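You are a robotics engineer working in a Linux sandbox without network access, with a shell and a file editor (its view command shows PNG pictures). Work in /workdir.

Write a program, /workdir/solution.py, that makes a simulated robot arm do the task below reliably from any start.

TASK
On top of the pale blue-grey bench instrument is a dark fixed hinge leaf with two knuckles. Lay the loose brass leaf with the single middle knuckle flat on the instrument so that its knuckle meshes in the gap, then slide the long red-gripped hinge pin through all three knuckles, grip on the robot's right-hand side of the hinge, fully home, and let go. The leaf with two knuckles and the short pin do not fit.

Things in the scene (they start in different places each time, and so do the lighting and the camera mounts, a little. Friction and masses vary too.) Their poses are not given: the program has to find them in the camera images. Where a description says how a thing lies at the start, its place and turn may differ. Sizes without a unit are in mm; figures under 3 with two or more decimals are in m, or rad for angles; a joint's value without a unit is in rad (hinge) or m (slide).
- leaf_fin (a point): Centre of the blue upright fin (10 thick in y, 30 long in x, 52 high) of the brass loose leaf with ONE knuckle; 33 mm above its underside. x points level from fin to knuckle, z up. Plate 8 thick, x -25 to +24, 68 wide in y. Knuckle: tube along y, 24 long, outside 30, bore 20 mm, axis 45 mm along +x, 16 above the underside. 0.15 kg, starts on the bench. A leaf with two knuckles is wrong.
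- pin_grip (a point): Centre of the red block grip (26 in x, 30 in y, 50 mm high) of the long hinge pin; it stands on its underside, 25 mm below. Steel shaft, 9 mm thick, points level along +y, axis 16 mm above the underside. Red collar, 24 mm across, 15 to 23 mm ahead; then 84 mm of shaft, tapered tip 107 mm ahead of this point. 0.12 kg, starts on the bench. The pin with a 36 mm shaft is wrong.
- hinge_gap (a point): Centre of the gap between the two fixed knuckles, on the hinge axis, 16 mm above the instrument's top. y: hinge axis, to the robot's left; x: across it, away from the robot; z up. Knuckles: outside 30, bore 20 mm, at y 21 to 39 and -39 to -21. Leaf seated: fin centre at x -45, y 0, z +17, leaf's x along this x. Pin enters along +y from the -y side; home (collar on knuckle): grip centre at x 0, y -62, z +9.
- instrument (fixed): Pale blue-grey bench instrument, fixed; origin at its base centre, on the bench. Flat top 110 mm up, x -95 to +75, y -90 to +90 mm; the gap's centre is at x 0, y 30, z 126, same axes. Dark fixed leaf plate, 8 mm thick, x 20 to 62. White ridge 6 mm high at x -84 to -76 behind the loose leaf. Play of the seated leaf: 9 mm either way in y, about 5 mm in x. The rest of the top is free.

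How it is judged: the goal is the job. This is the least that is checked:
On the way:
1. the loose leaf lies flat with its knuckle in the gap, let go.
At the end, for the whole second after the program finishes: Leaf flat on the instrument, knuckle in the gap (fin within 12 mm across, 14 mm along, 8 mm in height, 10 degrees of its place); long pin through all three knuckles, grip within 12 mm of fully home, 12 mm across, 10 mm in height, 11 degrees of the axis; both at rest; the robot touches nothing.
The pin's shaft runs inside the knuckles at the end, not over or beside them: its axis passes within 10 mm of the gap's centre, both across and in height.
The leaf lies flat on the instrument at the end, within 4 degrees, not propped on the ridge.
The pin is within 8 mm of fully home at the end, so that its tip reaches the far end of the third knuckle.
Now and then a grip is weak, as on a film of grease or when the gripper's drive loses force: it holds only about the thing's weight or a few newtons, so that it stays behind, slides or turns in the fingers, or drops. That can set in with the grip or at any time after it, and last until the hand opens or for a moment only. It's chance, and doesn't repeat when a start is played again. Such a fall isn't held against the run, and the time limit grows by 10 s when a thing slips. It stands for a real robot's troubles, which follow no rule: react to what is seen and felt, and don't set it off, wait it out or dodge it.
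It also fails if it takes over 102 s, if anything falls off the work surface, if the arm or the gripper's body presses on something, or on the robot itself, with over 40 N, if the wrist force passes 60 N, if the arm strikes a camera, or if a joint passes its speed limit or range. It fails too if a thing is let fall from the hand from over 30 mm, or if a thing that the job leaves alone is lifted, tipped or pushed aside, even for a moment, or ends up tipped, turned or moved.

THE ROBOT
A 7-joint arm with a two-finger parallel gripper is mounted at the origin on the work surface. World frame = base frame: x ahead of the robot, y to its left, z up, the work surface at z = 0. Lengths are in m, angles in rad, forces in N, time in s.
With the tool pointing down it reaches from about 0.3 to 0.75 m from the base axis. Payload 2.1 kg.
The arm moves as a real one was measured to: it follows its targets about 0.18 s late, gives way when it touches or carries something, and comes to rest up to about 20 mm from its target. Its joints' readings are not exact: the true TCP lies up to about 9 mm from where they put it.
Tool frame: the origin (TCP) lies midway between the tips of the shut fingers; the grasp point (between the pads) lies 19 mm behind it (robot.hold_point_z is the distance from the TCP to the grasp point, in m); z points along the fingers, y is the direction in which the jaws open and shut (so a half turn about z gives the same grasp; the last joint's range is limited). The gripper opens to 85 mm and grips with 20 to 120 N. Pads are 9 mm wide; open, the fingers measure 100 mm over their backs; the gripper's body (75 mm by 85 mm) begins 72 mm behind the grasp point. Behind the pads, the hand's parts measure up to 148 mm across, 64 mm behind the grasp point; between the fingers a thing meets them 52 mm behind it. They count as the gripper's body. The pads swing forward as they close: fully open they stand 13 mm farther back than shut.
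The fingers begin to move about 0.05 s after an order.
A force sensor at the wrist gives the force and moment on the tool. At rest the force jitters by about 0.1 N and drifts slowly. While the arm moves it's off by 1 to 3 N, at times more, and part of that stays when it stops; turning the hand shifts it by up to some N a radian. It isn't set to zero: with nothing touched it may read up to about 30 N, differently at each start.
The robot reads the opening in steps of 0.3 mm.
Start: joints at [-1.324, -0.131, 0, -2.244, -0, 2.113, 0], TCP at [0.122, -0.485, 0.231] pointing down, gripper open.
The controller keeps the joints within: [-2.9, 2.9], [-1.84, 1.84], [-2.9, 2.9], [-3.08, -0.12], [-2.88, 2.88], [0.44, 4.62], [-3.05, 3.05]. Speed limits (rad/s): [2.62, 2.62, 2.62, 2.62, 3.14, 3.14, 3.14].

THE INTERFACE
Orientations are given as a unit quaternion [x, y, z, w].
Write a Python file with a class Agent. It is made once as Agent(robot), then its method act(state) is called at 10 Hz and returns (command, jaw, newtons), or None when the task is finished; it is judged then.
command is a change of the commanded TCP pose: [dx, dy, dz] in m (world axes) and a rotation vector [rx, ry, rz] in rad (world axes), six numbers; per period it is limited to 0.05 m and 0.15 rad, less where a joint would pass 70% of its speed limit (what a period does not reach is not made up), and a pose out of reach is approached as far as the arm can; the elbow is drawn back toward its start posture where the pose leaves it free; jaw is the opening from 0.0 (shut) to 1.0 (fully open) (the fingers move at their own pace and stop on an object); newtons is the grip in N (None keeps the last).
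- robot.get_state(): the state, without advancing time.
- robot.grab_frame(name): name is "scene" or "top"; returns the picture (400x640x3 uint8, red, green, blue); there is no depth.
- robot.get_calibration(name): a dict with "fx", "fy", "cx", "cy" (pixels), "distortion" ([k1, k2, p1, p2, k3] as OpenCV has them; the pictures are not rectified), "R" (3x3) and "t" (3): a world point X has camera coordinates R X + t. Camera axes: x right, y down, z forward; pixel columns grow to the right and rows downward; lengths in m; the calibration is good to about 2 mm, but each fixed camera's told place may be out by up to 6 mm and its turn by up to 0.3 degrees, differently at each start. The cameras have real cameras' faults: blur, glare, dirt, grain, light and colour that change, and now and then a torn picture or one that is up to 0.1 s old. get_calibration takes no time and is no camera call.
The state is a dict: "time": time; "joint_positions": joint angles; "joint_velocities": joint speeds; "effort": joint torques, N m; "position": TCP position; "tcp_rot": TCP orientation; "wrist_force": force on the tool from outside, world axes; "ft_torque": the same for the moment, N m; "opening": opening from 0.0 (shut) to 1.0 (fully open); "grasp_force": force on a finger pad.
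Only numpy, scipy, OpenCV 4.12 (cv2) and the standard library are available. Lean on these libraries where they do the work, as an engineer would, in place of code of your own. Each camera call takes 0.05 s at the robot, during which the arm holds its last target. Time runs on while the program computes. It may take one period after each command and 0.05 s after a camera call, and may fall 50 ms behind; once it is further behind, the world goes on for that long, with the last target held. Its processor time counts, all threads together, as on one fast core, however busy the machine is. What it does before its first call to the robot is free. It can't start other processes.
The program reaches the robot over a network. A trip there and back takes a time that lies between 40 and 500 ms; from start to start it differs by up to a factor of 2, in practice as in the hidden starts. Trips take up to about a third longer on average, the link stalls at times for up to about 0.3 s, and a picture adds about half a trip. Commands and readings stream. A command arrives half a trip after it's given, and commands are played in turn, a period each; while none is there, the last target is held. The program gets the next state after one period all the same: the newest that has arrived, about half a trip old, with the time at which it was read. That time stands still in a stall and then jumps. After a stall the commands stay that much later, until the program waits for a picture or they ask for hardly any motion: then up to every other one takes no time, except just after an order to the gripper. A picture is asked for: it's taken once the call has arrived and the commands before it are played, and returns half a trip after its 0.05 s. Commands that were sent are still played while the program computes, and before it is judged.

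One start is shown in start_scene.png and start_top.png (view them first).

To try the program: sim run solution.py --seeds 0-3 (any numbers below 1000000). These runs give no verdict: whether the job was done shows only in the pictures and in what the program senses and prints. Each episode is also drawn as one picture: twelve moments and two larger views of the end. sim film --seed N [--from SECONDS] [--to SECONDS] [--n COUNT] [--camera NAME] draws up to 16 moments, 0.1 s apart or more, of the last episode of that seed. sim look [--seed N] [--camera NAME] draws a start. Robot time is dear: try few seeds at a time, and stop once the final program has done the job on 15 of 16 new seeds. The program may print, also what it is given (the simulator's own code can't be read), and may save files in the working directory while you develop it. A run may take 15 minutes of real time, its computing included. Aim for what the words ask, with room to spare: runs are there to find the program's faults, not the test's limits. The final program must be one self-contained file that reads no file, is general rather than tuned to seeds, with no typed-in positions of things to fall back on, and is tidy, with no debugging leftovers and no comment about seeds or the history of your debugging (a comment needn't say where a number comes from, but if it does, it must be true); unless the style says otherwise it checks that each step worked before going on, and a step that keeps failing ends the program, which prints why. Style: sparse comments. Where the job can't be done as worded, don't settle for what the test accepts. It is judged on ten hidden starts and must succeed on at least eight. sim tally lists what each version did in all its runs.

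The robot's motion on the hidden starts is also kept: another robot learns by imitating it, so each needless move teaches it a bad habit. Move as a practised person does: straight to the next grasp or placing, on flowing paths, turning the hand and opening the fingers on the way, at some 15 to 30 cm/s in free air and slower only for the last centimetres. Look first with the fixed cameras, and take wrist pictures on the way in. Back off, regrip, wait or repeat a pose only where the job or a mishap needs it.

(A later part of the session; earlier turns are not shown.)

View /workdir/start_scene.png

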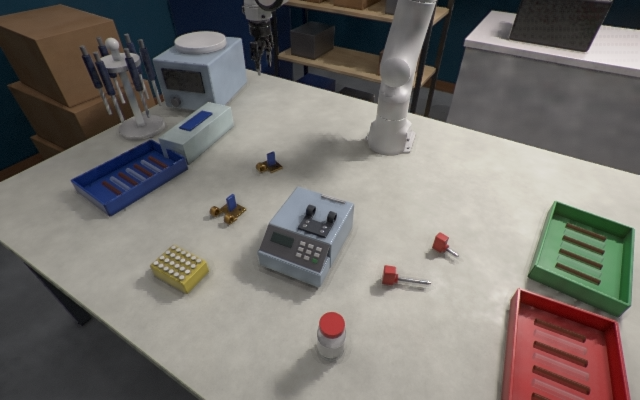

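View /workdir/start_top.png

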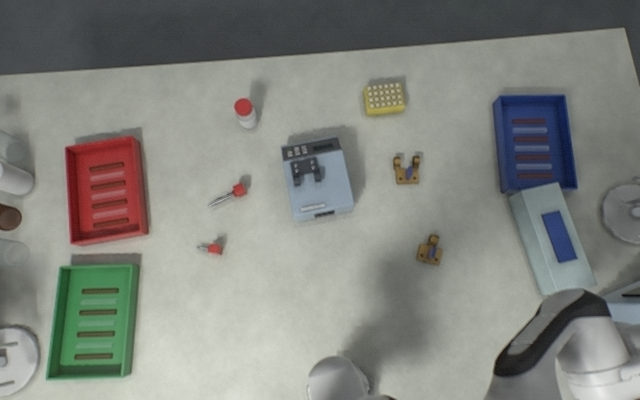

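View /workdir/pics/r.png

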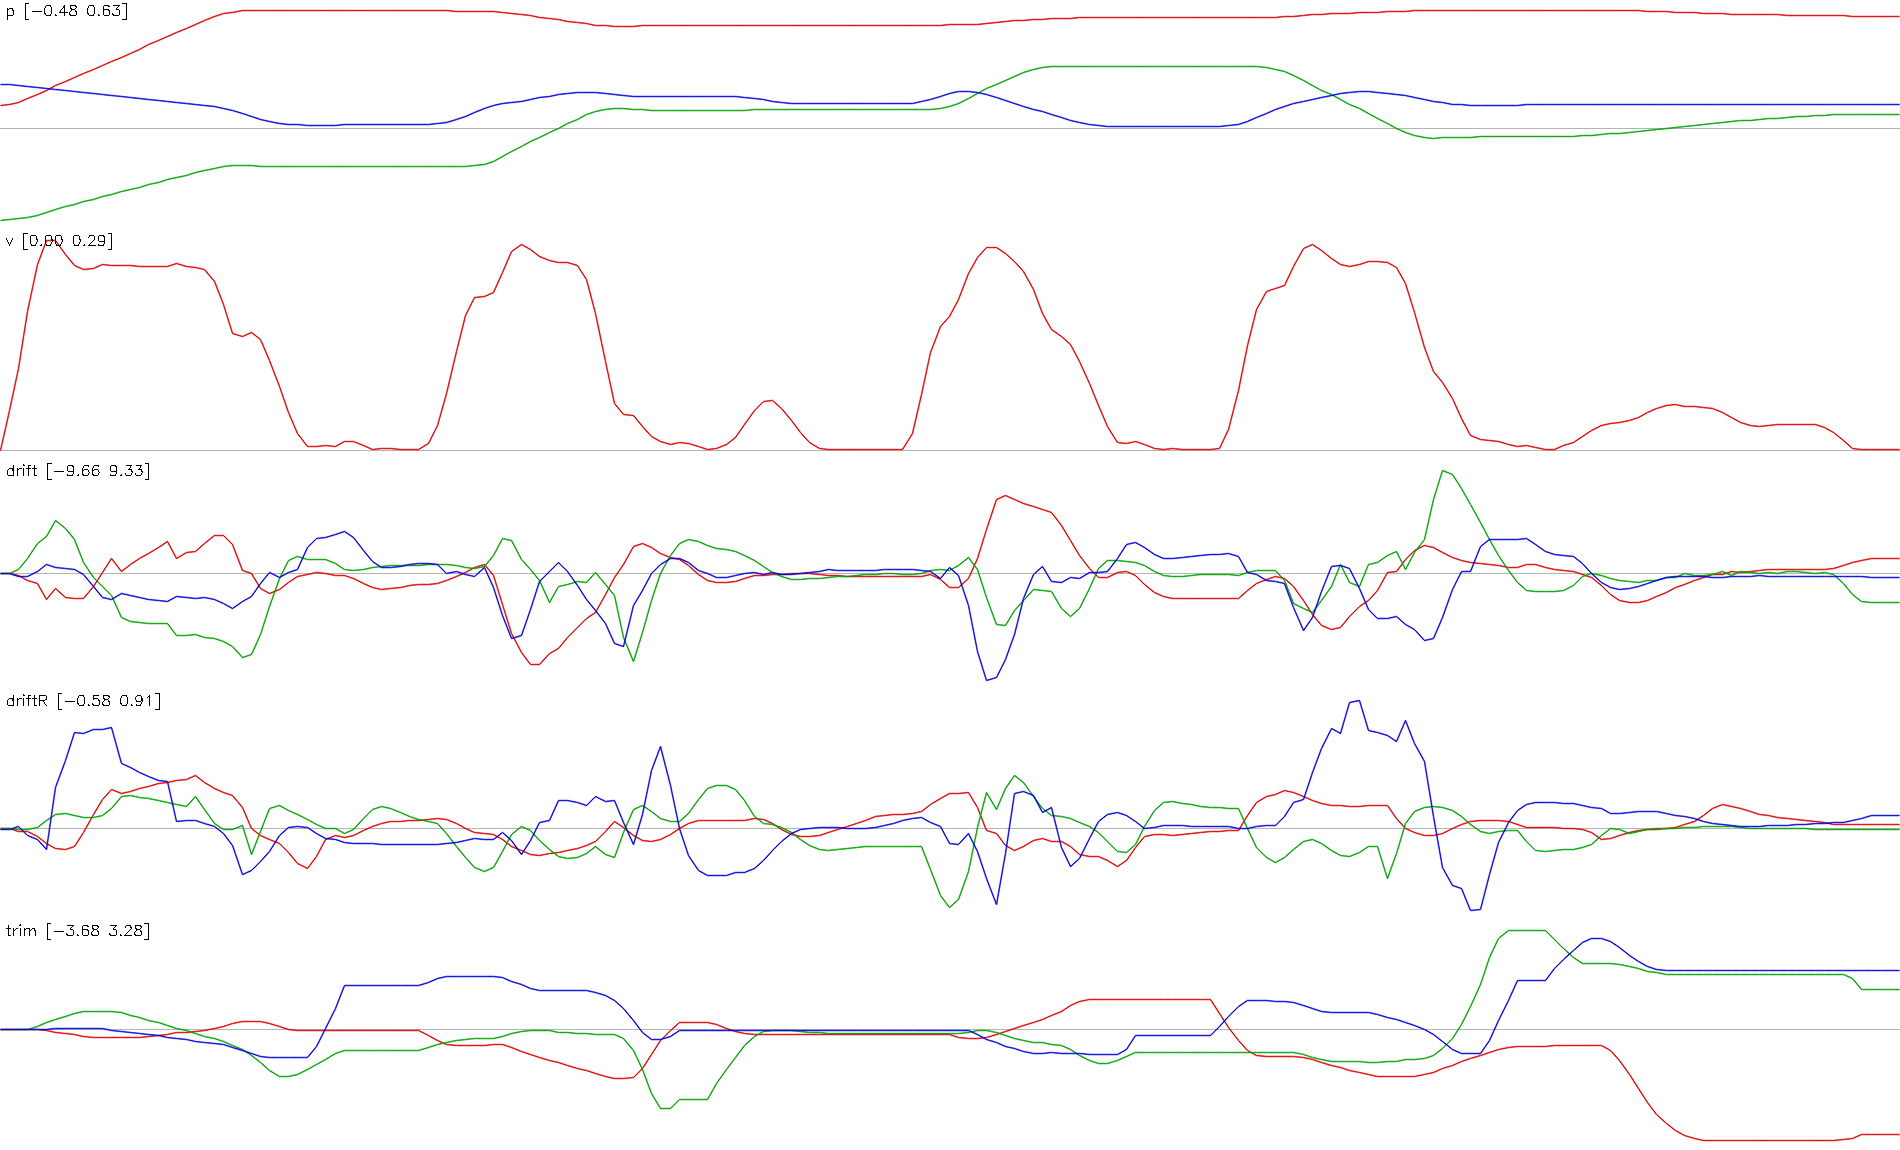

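```bash
cd /workdir/dev; cat > t4.py <<'E'
import sys,time;sys.path.insert(0,'..')
from solution import *
from common import load
np.set_printoptions(suppress=True,precision=1,linewidth=200)
class R:
    def __init__(s,d):s.d=d
    def get_calibration(s,n):return s.d['cal'][n]
    def grab_frame(s,n):return s.d['im'][n][0]
    def get_state(s):return s.d['st']
f=lambda T:np.r_[T[:2,3]*1e3,np.degrees(np.arctan2(T[1,0],T[0,0]))]
tiles=[]
for k,d in enumerate(load()):
    a=Agent(R(d));a.state=d['st'];t0=time.process_time();a.survey();t0=time.process_time()-t0;a.backdrops={}
    V=[a.look(n) for n in a.cameras];o=[]
    for sh,T in((INSTRUMENT,a.hinge),(LEAF,a.leaf.pose)):
        P=[T,T]
        for i in range(4):P=fit_each(V,sh,P)[1]
        o+=[f(U)-f(T) for U in P]
    print(k,'%.2f'%t0,f(a.hinge),f(a.pin.pose),*o)
    for n in a.cameras:
        c=a.cameras[n];u,v=c.project(apply(a.pin.pose,mm(0,45,0)))[0].astype(int)
        im=cv2.resize(d['im'][n][0][v-20:v+20,u-32:u+32,::-1],None,fx=5,fy=5,interpolation=cv2.INTER_CUBIC)
        for p in c.project(apply(a.pin.pose,[mm(0,y,-9) for y in(30,70,107)]+[mm(x,y,25) for x in(-13,13) for y in(-15,15)])): cv2.circle(im,tuple(((p-(u-32,v-20)+.5)*5).astype(int)),2,(0,255,0),-1)
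        tiles.append(im)
cv2.imwrite('../pics/r.png',np.vstack([np.hstack(tiles[i:i+6]) for i in range(0,24,6)]))
E
OMP_NUM_THREADS=1 python3 t4.py
```

View /workdir/pics/r.png

```text
0 0.60 [590.7  59.7 -10.5] [523.1 369.2  27. ] [-0.4  2.3  0.8] [-0.3  1.2  0.7] [0.3 0.7 0.6] [-0.2 -0.2 -1.5]
1 0.69 [586.1 109.1  14.8] [584.3 326.2 -22.5] [ 4.8  2.  -3. ] [ 3.9  1.7 -2.9] [1.4 0.5 1.4] [ 0.1 -0.  -1.5]
2 0.70 [606.6  56.3 -11.1] [418.6 315.2  12. ] [ 1.   0.7 -0.9] [ 1.8  1.8 -0.8] [ 0.4 -0.1  0.7] [-0.   0.1 -0.8]
3 0.57 [574.5  53.5   3.2] [580.9 267.9   0. ] [ 0.3  1.4 -0.5] [ 0.1  0.5 -0.5] [0.1 0.6 1. ] [-0.   0.  -0.4]
4 0.55 [615.5  95.5  -5.1] [537.9 269.8  -7.5] [-0.6  0.9  0.2] [-0.5  1.   0.3] [ 0.3 -0.7  0.2] [ 0.1  0.1 -2. ]
5 0.65 [620.9  76.  -10.6] [487.4 261.5  16.5] [ 0.1 -0.   0.2] [-0.2  0.1  0.2] [ 0.7 -0.2  1.7] [-0.6  0.4 -0.6]
6 0.70 [599.6  63.3  -2. ] [535.  329.4 -22.5] [-0.5 -0.4 -0.9] [-0.6  0.2 -0.5] [1.2 0.2 1.3] [-0.7  0.4 -0.8]
7 0.57 [603.7 100.9  -6.4] [493.  261.9  21. ] [ 0.7  1.1 -0.3] [-0.6  0.1 -0.1] [0.2 0.4 0.6] [-1.   0.4 -1.8]
8 0.66 [589.8 109.6   6.1] [530.8 267.8 -13.5] [-1.8 -1.2  1. ] [-1.6 -1.8  0.5] [ 0.9 -0.1  1. ] [ 0.2 -0.  -1.5]
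9 0.70 [611.7  61.1   7.7] [545.8 283.1 -13.5] [-1.2  0.7 -0.2] [ 0.4  0.9 -0.2] [1.9 0.7 0.9] [-0.6 -0.6  0.1]
10 0.59 [623.7  55.6  -8.5] [406.2 400.2 -21. ] [-0.   0.4 -0.1] [ 0.2 -0.4 -0.3] [2.  0.3 0.3] [-0.1 -0.3 -1.6]
11 0.61 [580.2  73.1 -11.9] [399.9 422.7   3. ] [-0.6 -0.6  0.4] [-0.9  0.2  0.1] [ 0.4 -0.   1.7] [-0.6  0.8 -1.5]
```

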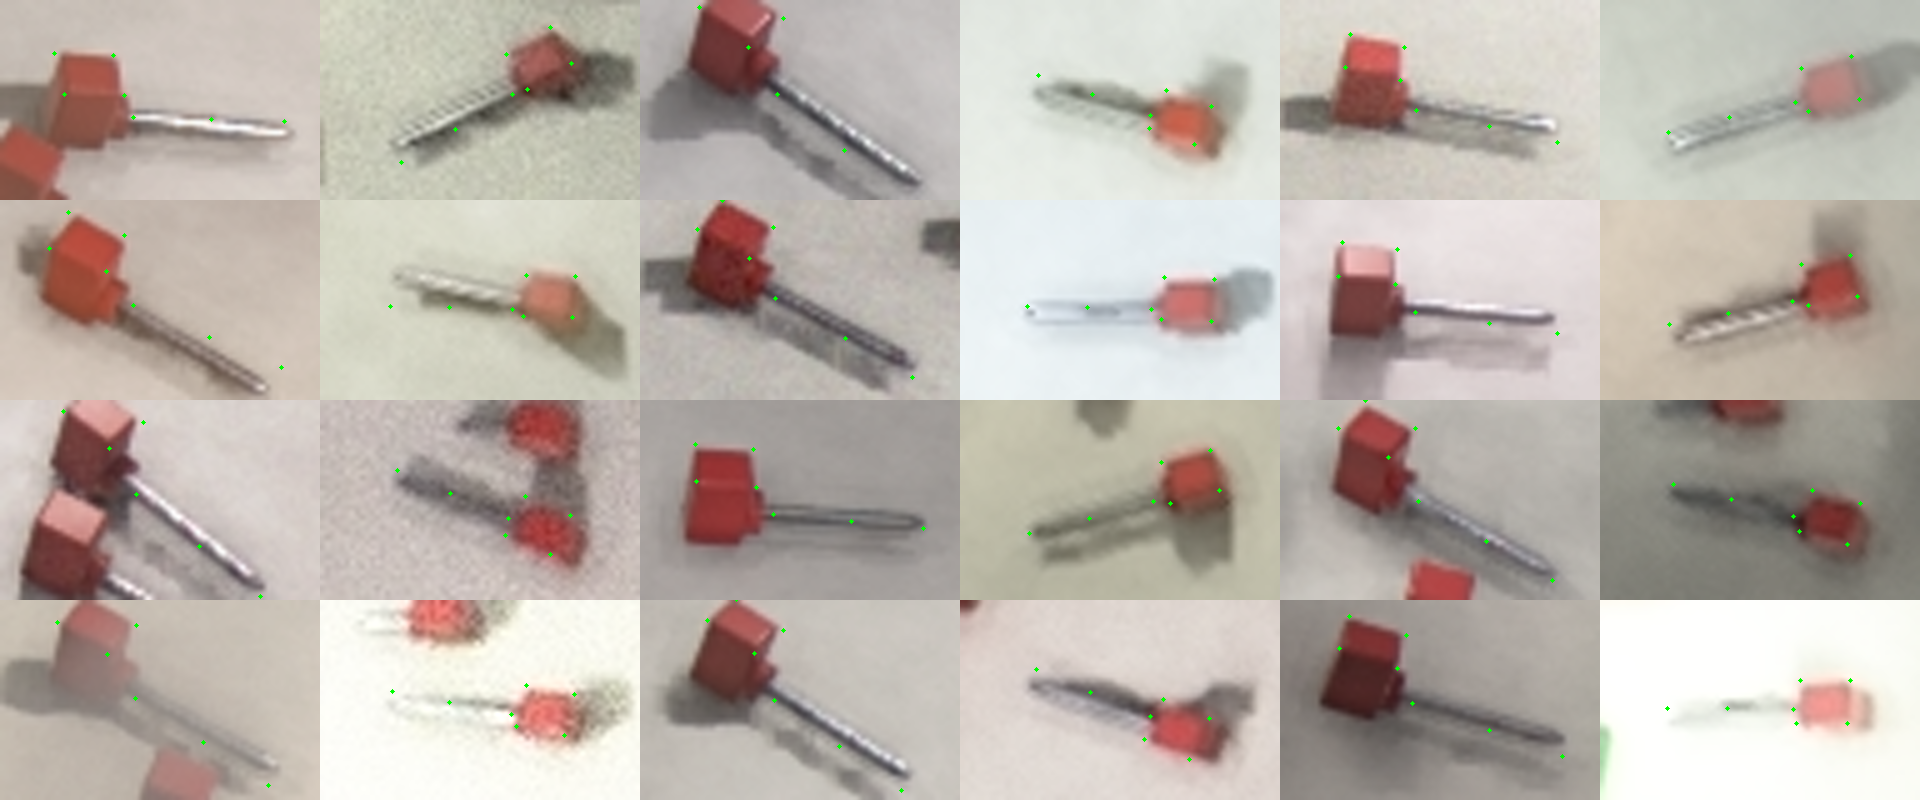

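```bash
cd /workdir; python3 - <<'E'
s=open('solution.py').read()
s=s.replace("""            weighted = self.share.T * self.trust
            self.palette = np.linalg.solve(weighted @ self.share + 0.3 * np.eye(count, dtype=np.float32),
                                           weighted @ target + 0.3 * self.expected)
""","""            weighted = self.share.T * self.trust
            inverse = inv(weighted @ self.share + 0.3 * np.eye(count, dtype=np.float32))
            self.shading = inverse @ weighted
            self.palette = self.shading @ target + 0.3 * inverse @ self.expected
""")
s=s.replace("self.trust = near / (1 + self.misfit / (3 * self.noise))","self.trust = near / np.sqrt(1 + self.misfit / self.noise)")
s=s.replace("""        return soften(total.reshape(self.image.shape).astype(np.float32) / FINE ** 2, BLUR).ravel()
""","""        total = soften(total.reshape(self.image.shape).astype(np.float32) / FINE ** 2, BLUR).reshape(-1, 3)
        return (total - self.share @ (self.shading @ total)).ravel()
""").replace('''"""The change in the drawing from one set of poses to another."""''','''"""The change in the drawing from one set of poses to another, less what other shades could mimic."""''')
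s=s.replace("total, step = np.zeros(len(freedoms)), np.inf","total, sloped_at = np.zeros(len(freedoms)), np.inf")
s=s.replace("""        if np.max(abs(step) / small) > 1:
""","""        if np.max(abs(total - sloped_at) / small) > 0.7:
            sloped_at = total.copy()
""").replace("np.max(abs(step) / small) < 0.2","np.max(abs(step) / small) < 0.1").replace("rounds=8","rounds=12").replace(", freedoms, rounds=10)",", freedoms)")
s=s.replace("detail[window] = soften(abs(light - ndimage.median_filter(light, 11)), 0.8)","detail[window] = soften(abs(light - soften(light, 1.2)), 1.0)")
s=s.replace("""        match, poses = fit_each(views, PIN_GRIP, [pose(T[:3, 3], rotations[i]) for T in poses], shifts([X, Y]))
        if match > 0.65:
            found.append((far[i], far[i] > 0.06, poses))
""","""        poses, is_long = [pose(T[:3, 3], rotations[i]) for T in poses], far[i] > 0.45 * near[i]
        if is_long:
            R = fit_each(views[:1], PIN, poses)[1][0][:3, :3]
            poses = [pose(T[:3, 3], R) for T in poses]
        match, poses = fit_each(views, PIN_GRIP, poses, shifts([X, Y]))
        print('   pin',np.round([100*score,100*match,100*near[i],100*far[i],i*1.5]))
        if match > 0.65:
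            found.append((far[i], is_long, poses))
""")
open('solution.py','w').write(s)
E
cd dev; OMP_NUM_THREADS=1 python3 t4.py
```

View /workdir/pics/r.png

```text
   pin [78. 81. 14. 18. 20.]
   pin [ 91.  85.   8.   0. 183.]
0 0.57 [589.9  62.5  -9.8] [523.3 369.2  31. ] [ 0.3  0.2 -0. ] [ 0.1 -0.   0. ] [0.5 0.6 0.1] [-0.2  0.2 -1. ]
   pin [ 92.  91.  17.  20. 338.]
   pin [92. 92. 15.  0. 14.]
1 0.75 [589.9 110.7  11.9] [583.7 325.8 -18.9] [ 0.3  0.1 -0.2] [ 0.5  0.2 -0.1] [0.5 0.5 0.9] [-0.3  0.2 -1.7]
   pin [90. 92. 11. 12. 12.]
   pin [ 90.  86.  11.   0. 213.]
2 0.86 [607.4  57.  -11.9] [417.2 314.2  13.4] [-0.4 -0.1 -0.1] [ 0.4  0.5 -0.2] [0.7 0.7 0.3] [-0.1 -0.2 -0.7]
   pin [ 93.  91.   9.  -0. 153.]
   pin [ 93.  91.  14.  14. 358.]
3 0.63 [575.1  54.6   2.7] [581.4 268.1  -9.8] [-0.1  0.4 -0.2] [ 0.4  0.1 -0. ] [-0.1  0.2  1.3] [ 0.3 -0.   0.1]
   pin [ 93.  93.  12.  14. 351.]
   pin [ 92.  91.  14.   0. 350.]
4 0.63 [615.   96.1  -4.9] [537.7 269.3  -4.5] [-0.6  0.2 -0.1] [ 0.3 -0.3  0.1] [-0.4 -1.3  2.1] [-0.1  0.4 -1.8]
   pin [94. 92. 17.  0. 27.]
   pin [94. 92. 16. 23. 20.]
5 0.62 [621.1  76.4 -10.5] [486.7 261.3  22.5] [-0.4 -0.3  0.1] [0.2 0.1 0.1] [ 0.3 -0.7  1.4] [-0.5  0.4 -0.9]
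   pin [ 95.  83.  13.   2. 356.]
   pin [ 85.  87.  15.  18. 338.]
6 0.65 [599.7  63.6  -2.6] [535.  329.3 -19.7] [-0.8 -0.6 -0.2] [0.2 0.5 0.1] [ 0.9 -0.4  1.5] [-0.7  0.4 -0.9]
   pin [93. 94.  9. 13. 30.]
   pin [ 92.  91.  13.   1. 339.]
7 0.60 [603.6 102.3  -6.6] [492.9 262.1  22.2] [ 0.3  0.3 -0.2] [-0.3 -0.3  0.4] [-0.3  0.2  0.8] [-0.2  0.  -1.3]
   pin [93. 94.  8.  0.  4.]
   pin [ 92.  93.   8.  15. 348.]
8 0.71 [588.1 108.4   6.8] [530.7 268.1 -12.7] [-0.8 -0.2  0.4] [ 0.7 -0.4 -0.1] [ 0.3 -0.1  0.8] [ 0.1  0.2 -1.1]
   pin [ 90.  90.  12.  -0. 352.]
   pin [ 86.  90.   9.   9. 346.]
9 0.73 [611.6  62.4   7.6] [545.8 282.9 -10.4] [-1.2 -0.5 -0.2] [0.9 0.2 0. ] [1.6 1.2 0.4] [-0.4 -0.3 -0. ]
   pin [ 90.  91.  18.   1. 346.]
   pin [ 91.  89.  20.  22. 339.]
10 0.72 [623.7  55.9  -8.7] [406.2 400.1 -14.1] [-0.3  0.3 -0. ] [ 0.6 -0.3 -0. ] [0.9 0.4 0.3] [-0.1 -0.2 -1. ]
   pin [90. 94. 11. -0. 24.]
   pin [91. 95. 12. 13.  3.]
11 0.62 [579.8  73.4 -11.8] [399.8 422.3   7.9] [-0.8 -0.6  0.3] [ 0.3  0.2 -0. ] [ 0.3 -0.8  2.7] [-0.5  0.6 -1. ]
```

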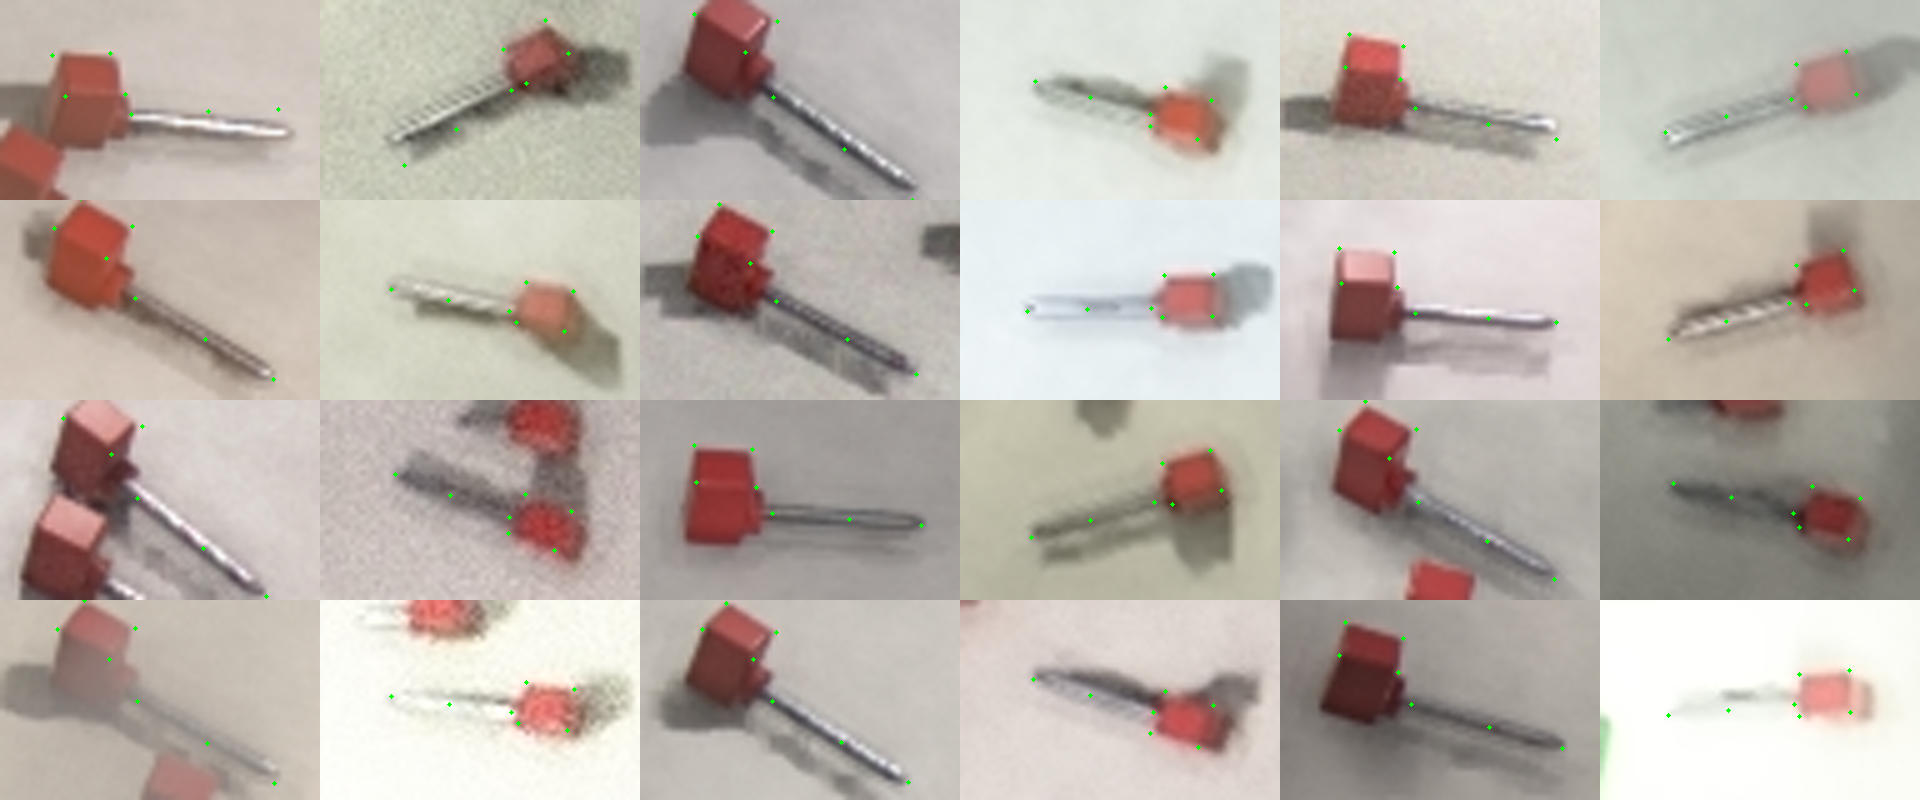

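```bash
cd /workdir; python3 - <<'E'
s=open('solution.py').read()
s=s.replace("""        self.backdrop = None

""","""        self.backdrop, self.scenery = None, []

""")
s=s.replace("""        self.image = view.image[self.window]
        height""","""        self.image = view.image[self.window]
        middle = items[0][1][:3, 3]
        self.scenery = [(shape, T) for shape, T in view.scenery
                        if 5 < norm(np.subtract(*self.camera.project([T[:3, 3], middle]))) < 45]
        height""")
s=s.replace("""        self.expected = np.vstack([ground] + [shape.colours for shape in self.shapes])
""","""        self.expected = np.vstack([ground] + [shape.colours for shape, _ in items + self.scenery])
""")
s=s.replace("self.camera.paint(list(zip(self.shapes, poses)), self.window, self.ranks)","self.camera.paint([*zip(self.shapes, poses), *self.scenery], self.window, self.ranks)")
s=s.replace("def paint(self, items, window, ranks=None):","def paint(self, items, window, ranks={}):").replace("order = ranks[i] if ranks and ranks[i] is not None else level * np.sign(eye[2])","order = ranks.get(i, level * np.sign(eye[2]))")
s=s.replace("def __init__(self, view, items, ranks=None, hidden_by=None)","def __init__(self, view, items, ranks={}, hidden_by=None)")
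s=s.replace("ranks = (2, 0.5) if (view.camera.eye - hand[:3, 3]) @ hand[:3, 1] > 0 else (0.5, 2)","near, far = (1, 2) if (view.camera.eye - hand[:3, 3]) @ hand[:3, 1] > 0 else (2, 1)").replace("Patch(view, items, (None, *ranks), hidden_by","Patch(view, items, {far: 0.5, near: 2}, hidden_by")
old=s[s.index("    found = []\n    for point in blobs(views, [('red'"):s.index("def align_cameras")]
new='''    tries = [best_turn(views, PIN_GRIP, point + 25 * MM * Z, 45) for point in blobs(views, [('red', 30 * MM, 8 * MM)], level, 0.2)]
    grips, found = [poses for score, poses in tries if score > 0.65], []
    for poses in grips:
        for i, view in enumerate(views):
            view.scenery = [(PIN_GRIP, other[i]) for other in grips if other is not poses]
        trace = np.mean([shaft_trace(view, T[:3, 3], rotations) for view, T in zip(views, poses)], axis=0)
        near, far = trace[:, :5].mean(1), trace[:, 7:].mean(1)
        best = np.argmax(near + np.minimum(near, far))
        R, is_long = rotations[best], far[best] > 0.45 * near[best]
        if is_long:
            R = fit_each(views[:1], PIN, [pose(poses[0][:3, 3], R)])[1][0][:3, :3]
        match, poses[:] = fit_each(views, PIN_GRIP, [pose(T[:3, 3], R) for T in poses], shifts([X, Y]))
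        if match > 0.7:
            found.append((far[best], is_long, poses))
    return [f[1:] for f in sorted(found, key=lambda f: -f[0])]


'''
s=s.replace(old,new)
s=s.replace("def blobs(views, marks, level, count):","def blobs(views, marks, level, faintest):").replace("(score > 0.02 * score.max())","(score > faintest * score.max())").replace("[peaks[np.argsort(-score.flat[peaks])][:count]]","[peaks[np.argsort(-score.flat[peaks])][:4]]").replace("8 * MM)], level, 3)","8 * MM)], level, 0.015)")
s=s.replace("""        view.backdrop = self.backdrops.get(name)
""","""        view.backdrop = self.backdrops.get(name)
        view.scenery = self.spares + [(p.shape, p.pose) for p in (self.leaf, self.pin) if p.pose is not None and p is not subject]
""").replace("def look(self, name):","def look(self, name, subject=None):")
s=s.replace("        self.backdrops = {}\n","        self.backdrops, self.spares = {}, []\n")
s=s.replace("""        self.hinge, self.leaf.pose, self.pin.pose, *self.spares = align_cameras([v.camera for v in views], sightings)
""","""        self.hinge, self.leaf.pose, self.pin.pose, *spares = align_cameras([v.camera for v in views], sightings)
        self.spares = list(zip([WRONG_LEAF] * len(leaves[1:2]) + [PIN_GRIP], spares))
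""")
s=s.replace("""        for part in (self.leaf, self.pin):
            window = view.camera.window(apply(part.pose, part.shape.points), 8)
            covered = ndimage.binary_dilation(view.camera.silhouette(part.shape, part.pose, window), iterations=3)
""","""        for shape, T in [(LEAF, self.leaf.pose), (PIN, self.pin.pose), *self.spares]:
            window = view.camera.window(apply(T, shape.points), 10)
            covered = ndimage.binary_dilation(view.camera.silhouette(shape, T, window), iterations=4)
""")
s=s.replace("view = self.look('scene')\n            across","view = self.look('scene', part)\n            across")
s=s.replace("self.look_at_rest(self.leaf, self.look('scene'))","self.look_at_rest(self.leaf, self.look('scene', self.leaf))")
s=s.replace("""        view = self.look('scene')
        self.look_at_rest(self.leaf, view)
        if not (self.look_at_rest(self.pin, view) or self.look_at_rest(self.pin, self.look('scene'))) or not self.pin_home():
""","""        self.look_at_rest(self.leaf, self.look('scene', self.leaf))
        if not any(self.look_at_rest(self.pin, self.look('scene', self.pin)) for _ in range(2)) or not self.pin_home():
""")
s=s.replace("        lead = 0.7 * between(self.trail[-1], aim)\n","""        pace = between(self.trail[-1], aim)
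        lead = LEAD * pace + INERTIA * (pace - between(self.trail[-2], self.trail[-1]))
""").replace("SAG = np","LEAD, INERTIA, GAIN = 0.7, np.array([1., 1, 1, 0, 0, 0]), 0.25\nSAG = np").replace("self.trim += 0.25 /","self.trim += GAIN /")
open('solution.py','w').write(s)
E
cd dev; OMP_NUM_THREADS=1 python3 t4.py | cut -c1-60
python3 - <<'E'
s=open('t3.py').read()
s=s.replace("D=load();","import solution\nif len(sys.argv)>2: solution.LEAD=float(sys.argv[1]);solution.INERTIA=np.array([1,1,1,0,0,0])*float(sys.argv[2]);solution.GAIN=float(sys.argv[3])\nD=load()[:8];").replace("if len(sys.argv)>1: print","if 0: print")
s=s.replace("    print(k,*[out","    res.append(np.r_[[norm(out[i][1:]) for i in(0,2,4,6,8)],abs(ins[6:,0]).max(),len(L),np.max([norm(l[2][:3]) for l in L])*1e3,np.mean([norm(l[2][:3]) for l in L])*1e3])\n    if 0:print(k,*[out").replace("if k==1:","if 0:")
s+="print(sys.argv[1:],np.round(np.mean(res,0),2).tolist())\n"
open('t3b.py','w').write(s)
E
export OMP_NUM_THREADS=1; for a in "0.7 0 .25" "0.7 1 .25" "0.7 2 .25" "0.3 1 .25" "0.3 0 .25" "0 0 .25" "0.3 1 .15" "0.7 1.5 .15" "0.5 1.5 .18" "0 1 .18" "1 2 .18" ".5 .7 .18"; do echo $a; done | xargs -P4 -L1 python3 t3b.py
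```

```text
0 0.64 [590.1  62.5  -9.8] [522.1 369.7  26.3] [ 0.2  0.1 -0
1 0.71 [589.9 110.7  11.9] [583.5 325.6 -18.9] [ 0.3 -0.1 -0
2 0.57 [607.4  57.  -11.9] [417.2 314.2  13.4] [-0.4 -0.1 -0
3 0.54 [575.1  54.6   2.7] [581.4 268.1  -9.8] [-0.1  0.4 -0
4 0.54 [615.   96.1  -4.9] [537.7 269.3  -4.5] [-0.6  0.2 -0
5 0.73 [621.1  76.4 -10.5] [486.7 261.3  22.5] [-0.4 -0.3  0
6 0.72 [599.9  63.6  -2.6] [534.2 329.  -20.4] [-0.7 -0.5 -0
7 0.75 [603.6 102.3  -6.6] [492.9 262.1  22.2] [ 0.3  0.3 -0
8 0.90 [588.  108.3   6.8] [530.7 268.  -12.9] [-0.7 -0.2  0
9 0.82 [611.6  62.4   7.6] [545.8 282.9  -9.7] [-1.2 -0.5 -0
10 0.69 [623.7  55.9  -8.7] [406.2 400.1 -14.1] [-0.3  0.3 -
11 0.73 [579.8  73.4 -11.8] [399.8 422.3   7.9] [-0.8 -0.6  
['0.7', '1', '.25'] [1.62, 1.94, 0.97, 1.45, 1.12, 1.54, 202.75, 8.09, 2.46]
['0.3', '1', '.25'] [1.58, 1.87, 1.34, 1.67, 1.23, 1.63, 204.75, 8.07, 2.33]
['0.7', '0', '.25'] [2.22, 2.94, 0.95, 2.23, 2.86, 2.54, 209.0, 10.68, 3.22]
['0.7', '2', '.25'] [2.16, 2.96, 1.66, 2.35, 2.45, 1.56, 208.25, 10.28, 2.85]
['0.3', '0', '.25'] [2.0, 3.08, 0.98, 1.66, 2.82, 2.86, 206.0, 8.54, 2.79]
['0', '0', '.25'] [1.95, 2.85, 0.82, 1.68, 2.26, 2.65, 206.75, 8.12, 2.59]
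['0.3', '1', '.15'] [1.41, 1.78, 1.31, 1.73, 1.25, 1.5, 205.12, 8.41, 2.42]
['0.7', '1.5', '.15'] [1.63, 1.71, 1.31, 1.9, 1.69, 1.56, 205.88, 8.87, 2.57]
['.5', '.7', '.18'] [1.46, 2.06, 0.97, 1.48, 1.24, 1.51, 203.25, 8.19, 2.44]
['0.5', '1.5', '.18'] [1.6, 2.0, 1.49, 2.12, 2.04, 1.62, 206.88, 8.89, 2.54]
['1', '2', '.18'] [2.04, 2.28, 1.69, 2.22, 1.95, 1.59, 207.38, 11.64, 3.29]
['0', '1', '.18'] [1.42, 2.18, 1.44, 1.8, 1.51, 1.65, 207.38, 8.6, 2.45]
```

```bash
cd /workdir; python3 - <<'E'
s=open('solution.py').read()
s=s.replace("LEAD, INERTIA, GAIN = 0.7, np.array([1., 1, 1, 0, 0, 0]), 0.25","LEAD, INERTIA, GAIN = 0.6, np.array([0.9, 0.9, 0.9, 0, 0, 0]), 0.2")
open('solution.py','w').write(s)
E
cat > dev/go.sh <<'E'
cd /workdir; cat solution.py dev/wrap.py $2 > dev/run.py; sim run dev/run.py --seeds $1
E
cat > dev/show.py <<'E'
import sys,pickle;sys.path.insert(0,'/workdir')
from solution import *
from a1 import plot
d=pickle.load(open('/workdir/log/r%s.pkl'%sys.argv[1],'rb'));L=d['log']
t=np.array([l['st']['time'] for l in L]);H=inv(d['hinge'])
p=np.array([l['hand'][:3,3] for l in L]);a=np.array([l['aim'][:3,3] for l in L])
name=lambda l:'/'.join(l['w'][2:][-2:])
marks=[(t[i],L[i]['w'][-1]) for i in range(len(L)) if i==0 or L[i]['w']!=L[i-1]['w']]
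v=[norm(kinematics(l['st']['joint_positions'])[1][:3]@l['st']['joint_velocities']) for l in L]
dr=[]
for i,l in enumerate(L):
    A=a[max(0,i-6):i+1];A=np.vstack([A[:-1]+s*np.diff(A,axis=0) for s in np.linspace(0,1,12)]+[A]);e=p[i]-A;dr.append(H[:3,:3]@e[np.argmin(norm(e,axis=1))]*1e3)
plot([('p',apply(H,p)),('v',v),('err',np.clip(dr,-12,12)),('trim',[l['trim'][:3]*1e3 for l in L]),('F',[H[:3,:3]@l['F'] for l in L]),('grip',[[l['st']['opening']*85,l['st']['grasp_force']] for l in L])],t,'/workdir/pics/r.png',marks)
def unopp(im): return np.clip(cv2.transform(im.astype(np.float32),inv(OPPONENT))*170,0,255).astype(np.uint8)[...,::-1]
T=[]
for im,dr,tr in d['fits']:
    x=np.hstack([unopp(im),unopp(dr)]);c=np.zeros((100,190,3),np.uint8);x=x[-100:,:190];c[:len(x),:x.shape[1]]=x;T.append(c)
while len(T)%3:T.append(0*T[0])
cv2.imwrite('/workdir/pics/r2.png',cv2.resize(np.vstack([np.hstack(T[i:i+3]) for i in range(0,len(T),3)]),None,fx=3,fy=3,interpolation=cv2.INTER_CUBIC))
E
bash dev/go.sh 1-2
```

```text
seed 1: ran (24.15 s, 0.84 s of it while the program computed)
  peaks (forces smoothed over 0.04 s; joint_speed as a share of its limit): {'wrist_N': 5.76, 'joint_speed': 0.26}
  printed:
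    5.2 fit m0.96 hue0.96 dpart [-0.9  5.9 -4.1  0. ] dhand [-5.6  7.1 -1.5] at [ -34.2 -308.6  -97.1   -0.1    0.   -15.1] 0.14s
    8.3 fit m0.94 hue0.91 dpart [ 1.4 -1.6 -0.7  0.4] dhand [ 1.4 -3.  -0. ] at [-45.7  -3.2  53.2  -0.1   0.5   0.3] 0.07s
    9.9 touch -1.2 [-43.1   0.4  15.8  -0.   -0.2   0.1] h [  2.5  -0.2 -12.3]
    10.5 fit m0.94 hue0.89 dpart [-0.3 -0.4  0.   3.7] dhand [ 0.7 -1.2 -0.1] at [-42.9   0.2  17.    0.    0.   -3.6] 0.09s
    13.9 fit m0.88 hue0.95 dpart [ 0.6 -0.4 -0.5  0.1] dhand [-0.2 -1.5  0.3] at [  39.5  210.5 -101.5    0.1   -0.1  -30.8] 0.05s
    17.1 fit m0.93 hue0.87 dpart [-1.2  0.1  1.   1.2] dhand [ 0.   1.  -0.7] at [  -0.9 -156.5   11.9   -0.4    0.4   -0. ] 0.04s
    The pin has shifted in the fingers.
    17.9 fit m0.93 hue0.88 dpart [ 0.1  0.4 -0.3  0.3] dhand [-0.2 -0.1  0.2] at [   1.5 -156.    11.6   -0.5    0.1    0.2] 0.04s
    20.7 short 0.1 [  1.5 -62.1  11.8  -0.5  -0.2  -0.2] h [  0.5  -0.  -17.2]
    22.5 fit m0.93 hue0.87 dpart [-0.1  0.1  0.   0.1] dhand [ 0.3  1.3 -1. ] at [-42.9   0.3  17.    0.    0.   -3.5] 0.09s
    22.7 fit m0.95 hue0.86 dpart [0.4 0.5 0.  0. ] dhand [ 0.3  1.1 -1. ] at [  2.1 -61.7   9.    0.    0.   -0.2] 0.05s
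    Done: the leaf is seated and the pin is home.
    log 38205
seed 2: ran (30.09 s, 0.74 s of it while the program computed)
  peaks (forces smoothed over 0.04 s; joint_speed as a share of its limit): {'wrist_N': 9.79, 'joint_speed': 0.27}
  printed:
    5.4 fit m0.94 hue0.91 dpart [ 0.4  3.  -2.7  0.1] dhand [-0.8  2.3 -1.2] at [  56.8 -241.3  -95.7   -0.2   -0.   -11.7] 0.05s
    8.2 fit m0.94 hue0.96 dpart [ 1.5 -2.  -0.5  2.5] dhand [ 0.2 -1.9  0.8] at [-43.9  -4.1  54.5  -0.1  -2.5   0.3] 0.04s
    The leaf has shifted in the fingers.
    9.1 fit m0.95 hue0.94 dpart [ 0.4  0.2 -0.6  0.1] dhand [-0.5 -0.3  0.6] at [-45.3  -0.7  54.9  -0.1  -0.5  -0.1] 0.03s
    10.6 touch 2.6 [-42.8   1.1  19.6  -0.   -0.2  -0.1] h [  0.6   0.  -13.1]
    11.2 fit m0.95 hue0.90 dpart [ 0.8 -0.4  0.   1.5] dhand [-0.1 -0.9  0.6] at [-44.   -0.5  17.    0.    0.   -1.6] 0.06s
    15.6 fit m0.89 hue0.86 dpart [ 3.  -1.9 -2.6  0.1] dhand [ 1.  -3.1 -0.7] at [-114.3  291.1 -103.6   -0.1   -0.    36.5] 0.09s
    19.5 fit m0.94 hue0.96 dpart [-3.7  2.1  2.   7.3] dhand [-1.7  3.9 -1.3] at [  -3.9 -154.4   14.1   -9.     0.2   -0. ] 0.12s
    The pin has shifted in the fingers.
    21.2 fit m0.95 hue0.94 dpart [ 0.5  0.2 -0.7  1.5] dhand [-0.3  0.7 -0.2] at [   0.6 -155.1   11.4    0.2   -0.1    0.4] 0.05s
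    22.2 short 84.1 [   1.1 -146.1   11.2   -1.9   -0.1    0.1] h [  1.   0. -18.]
    The pin stopped 84 mm short: easing back.
    23.6 fit m0.95 hue0.96 dpart [-0.3  0.9 -0.4  1.3] dhand [-0.3  0.5 -0.1] at [   0.5 -159.9   11.    -0.2   -0.1   -0. ] 0.06s
    26.7 short 1.8 [ 12.5 -63.8  20.6  -0.4  -1.7  -0.6] h [  0.8   0.  -17.9]
    28.4 fit m0.94 hue0.93 dpart [-0.2  0.2  0.   0.3] dhand [ 0.1  0.1 -0.1] at [-44.2  -0.4  17.    0.    0.   -1.9] 0.06s
    28.7 fit m0.91 hue0.93 dpart [ 4.1 -0.4  0.   0. ] dhand [ 0.2 -0.2 -0.1] at [ 16.6 -63.5   9.    0.    0.   -0.6] 0.05s
    Mishap with the pin: it is not home
    Stopped: no recovery
    log 56685
seed 1 drawn, picture: /workdir/pics/film_15_1.png
seed 2 drawn, picture: /workdir/pics/film_15_2.png
2 run
```

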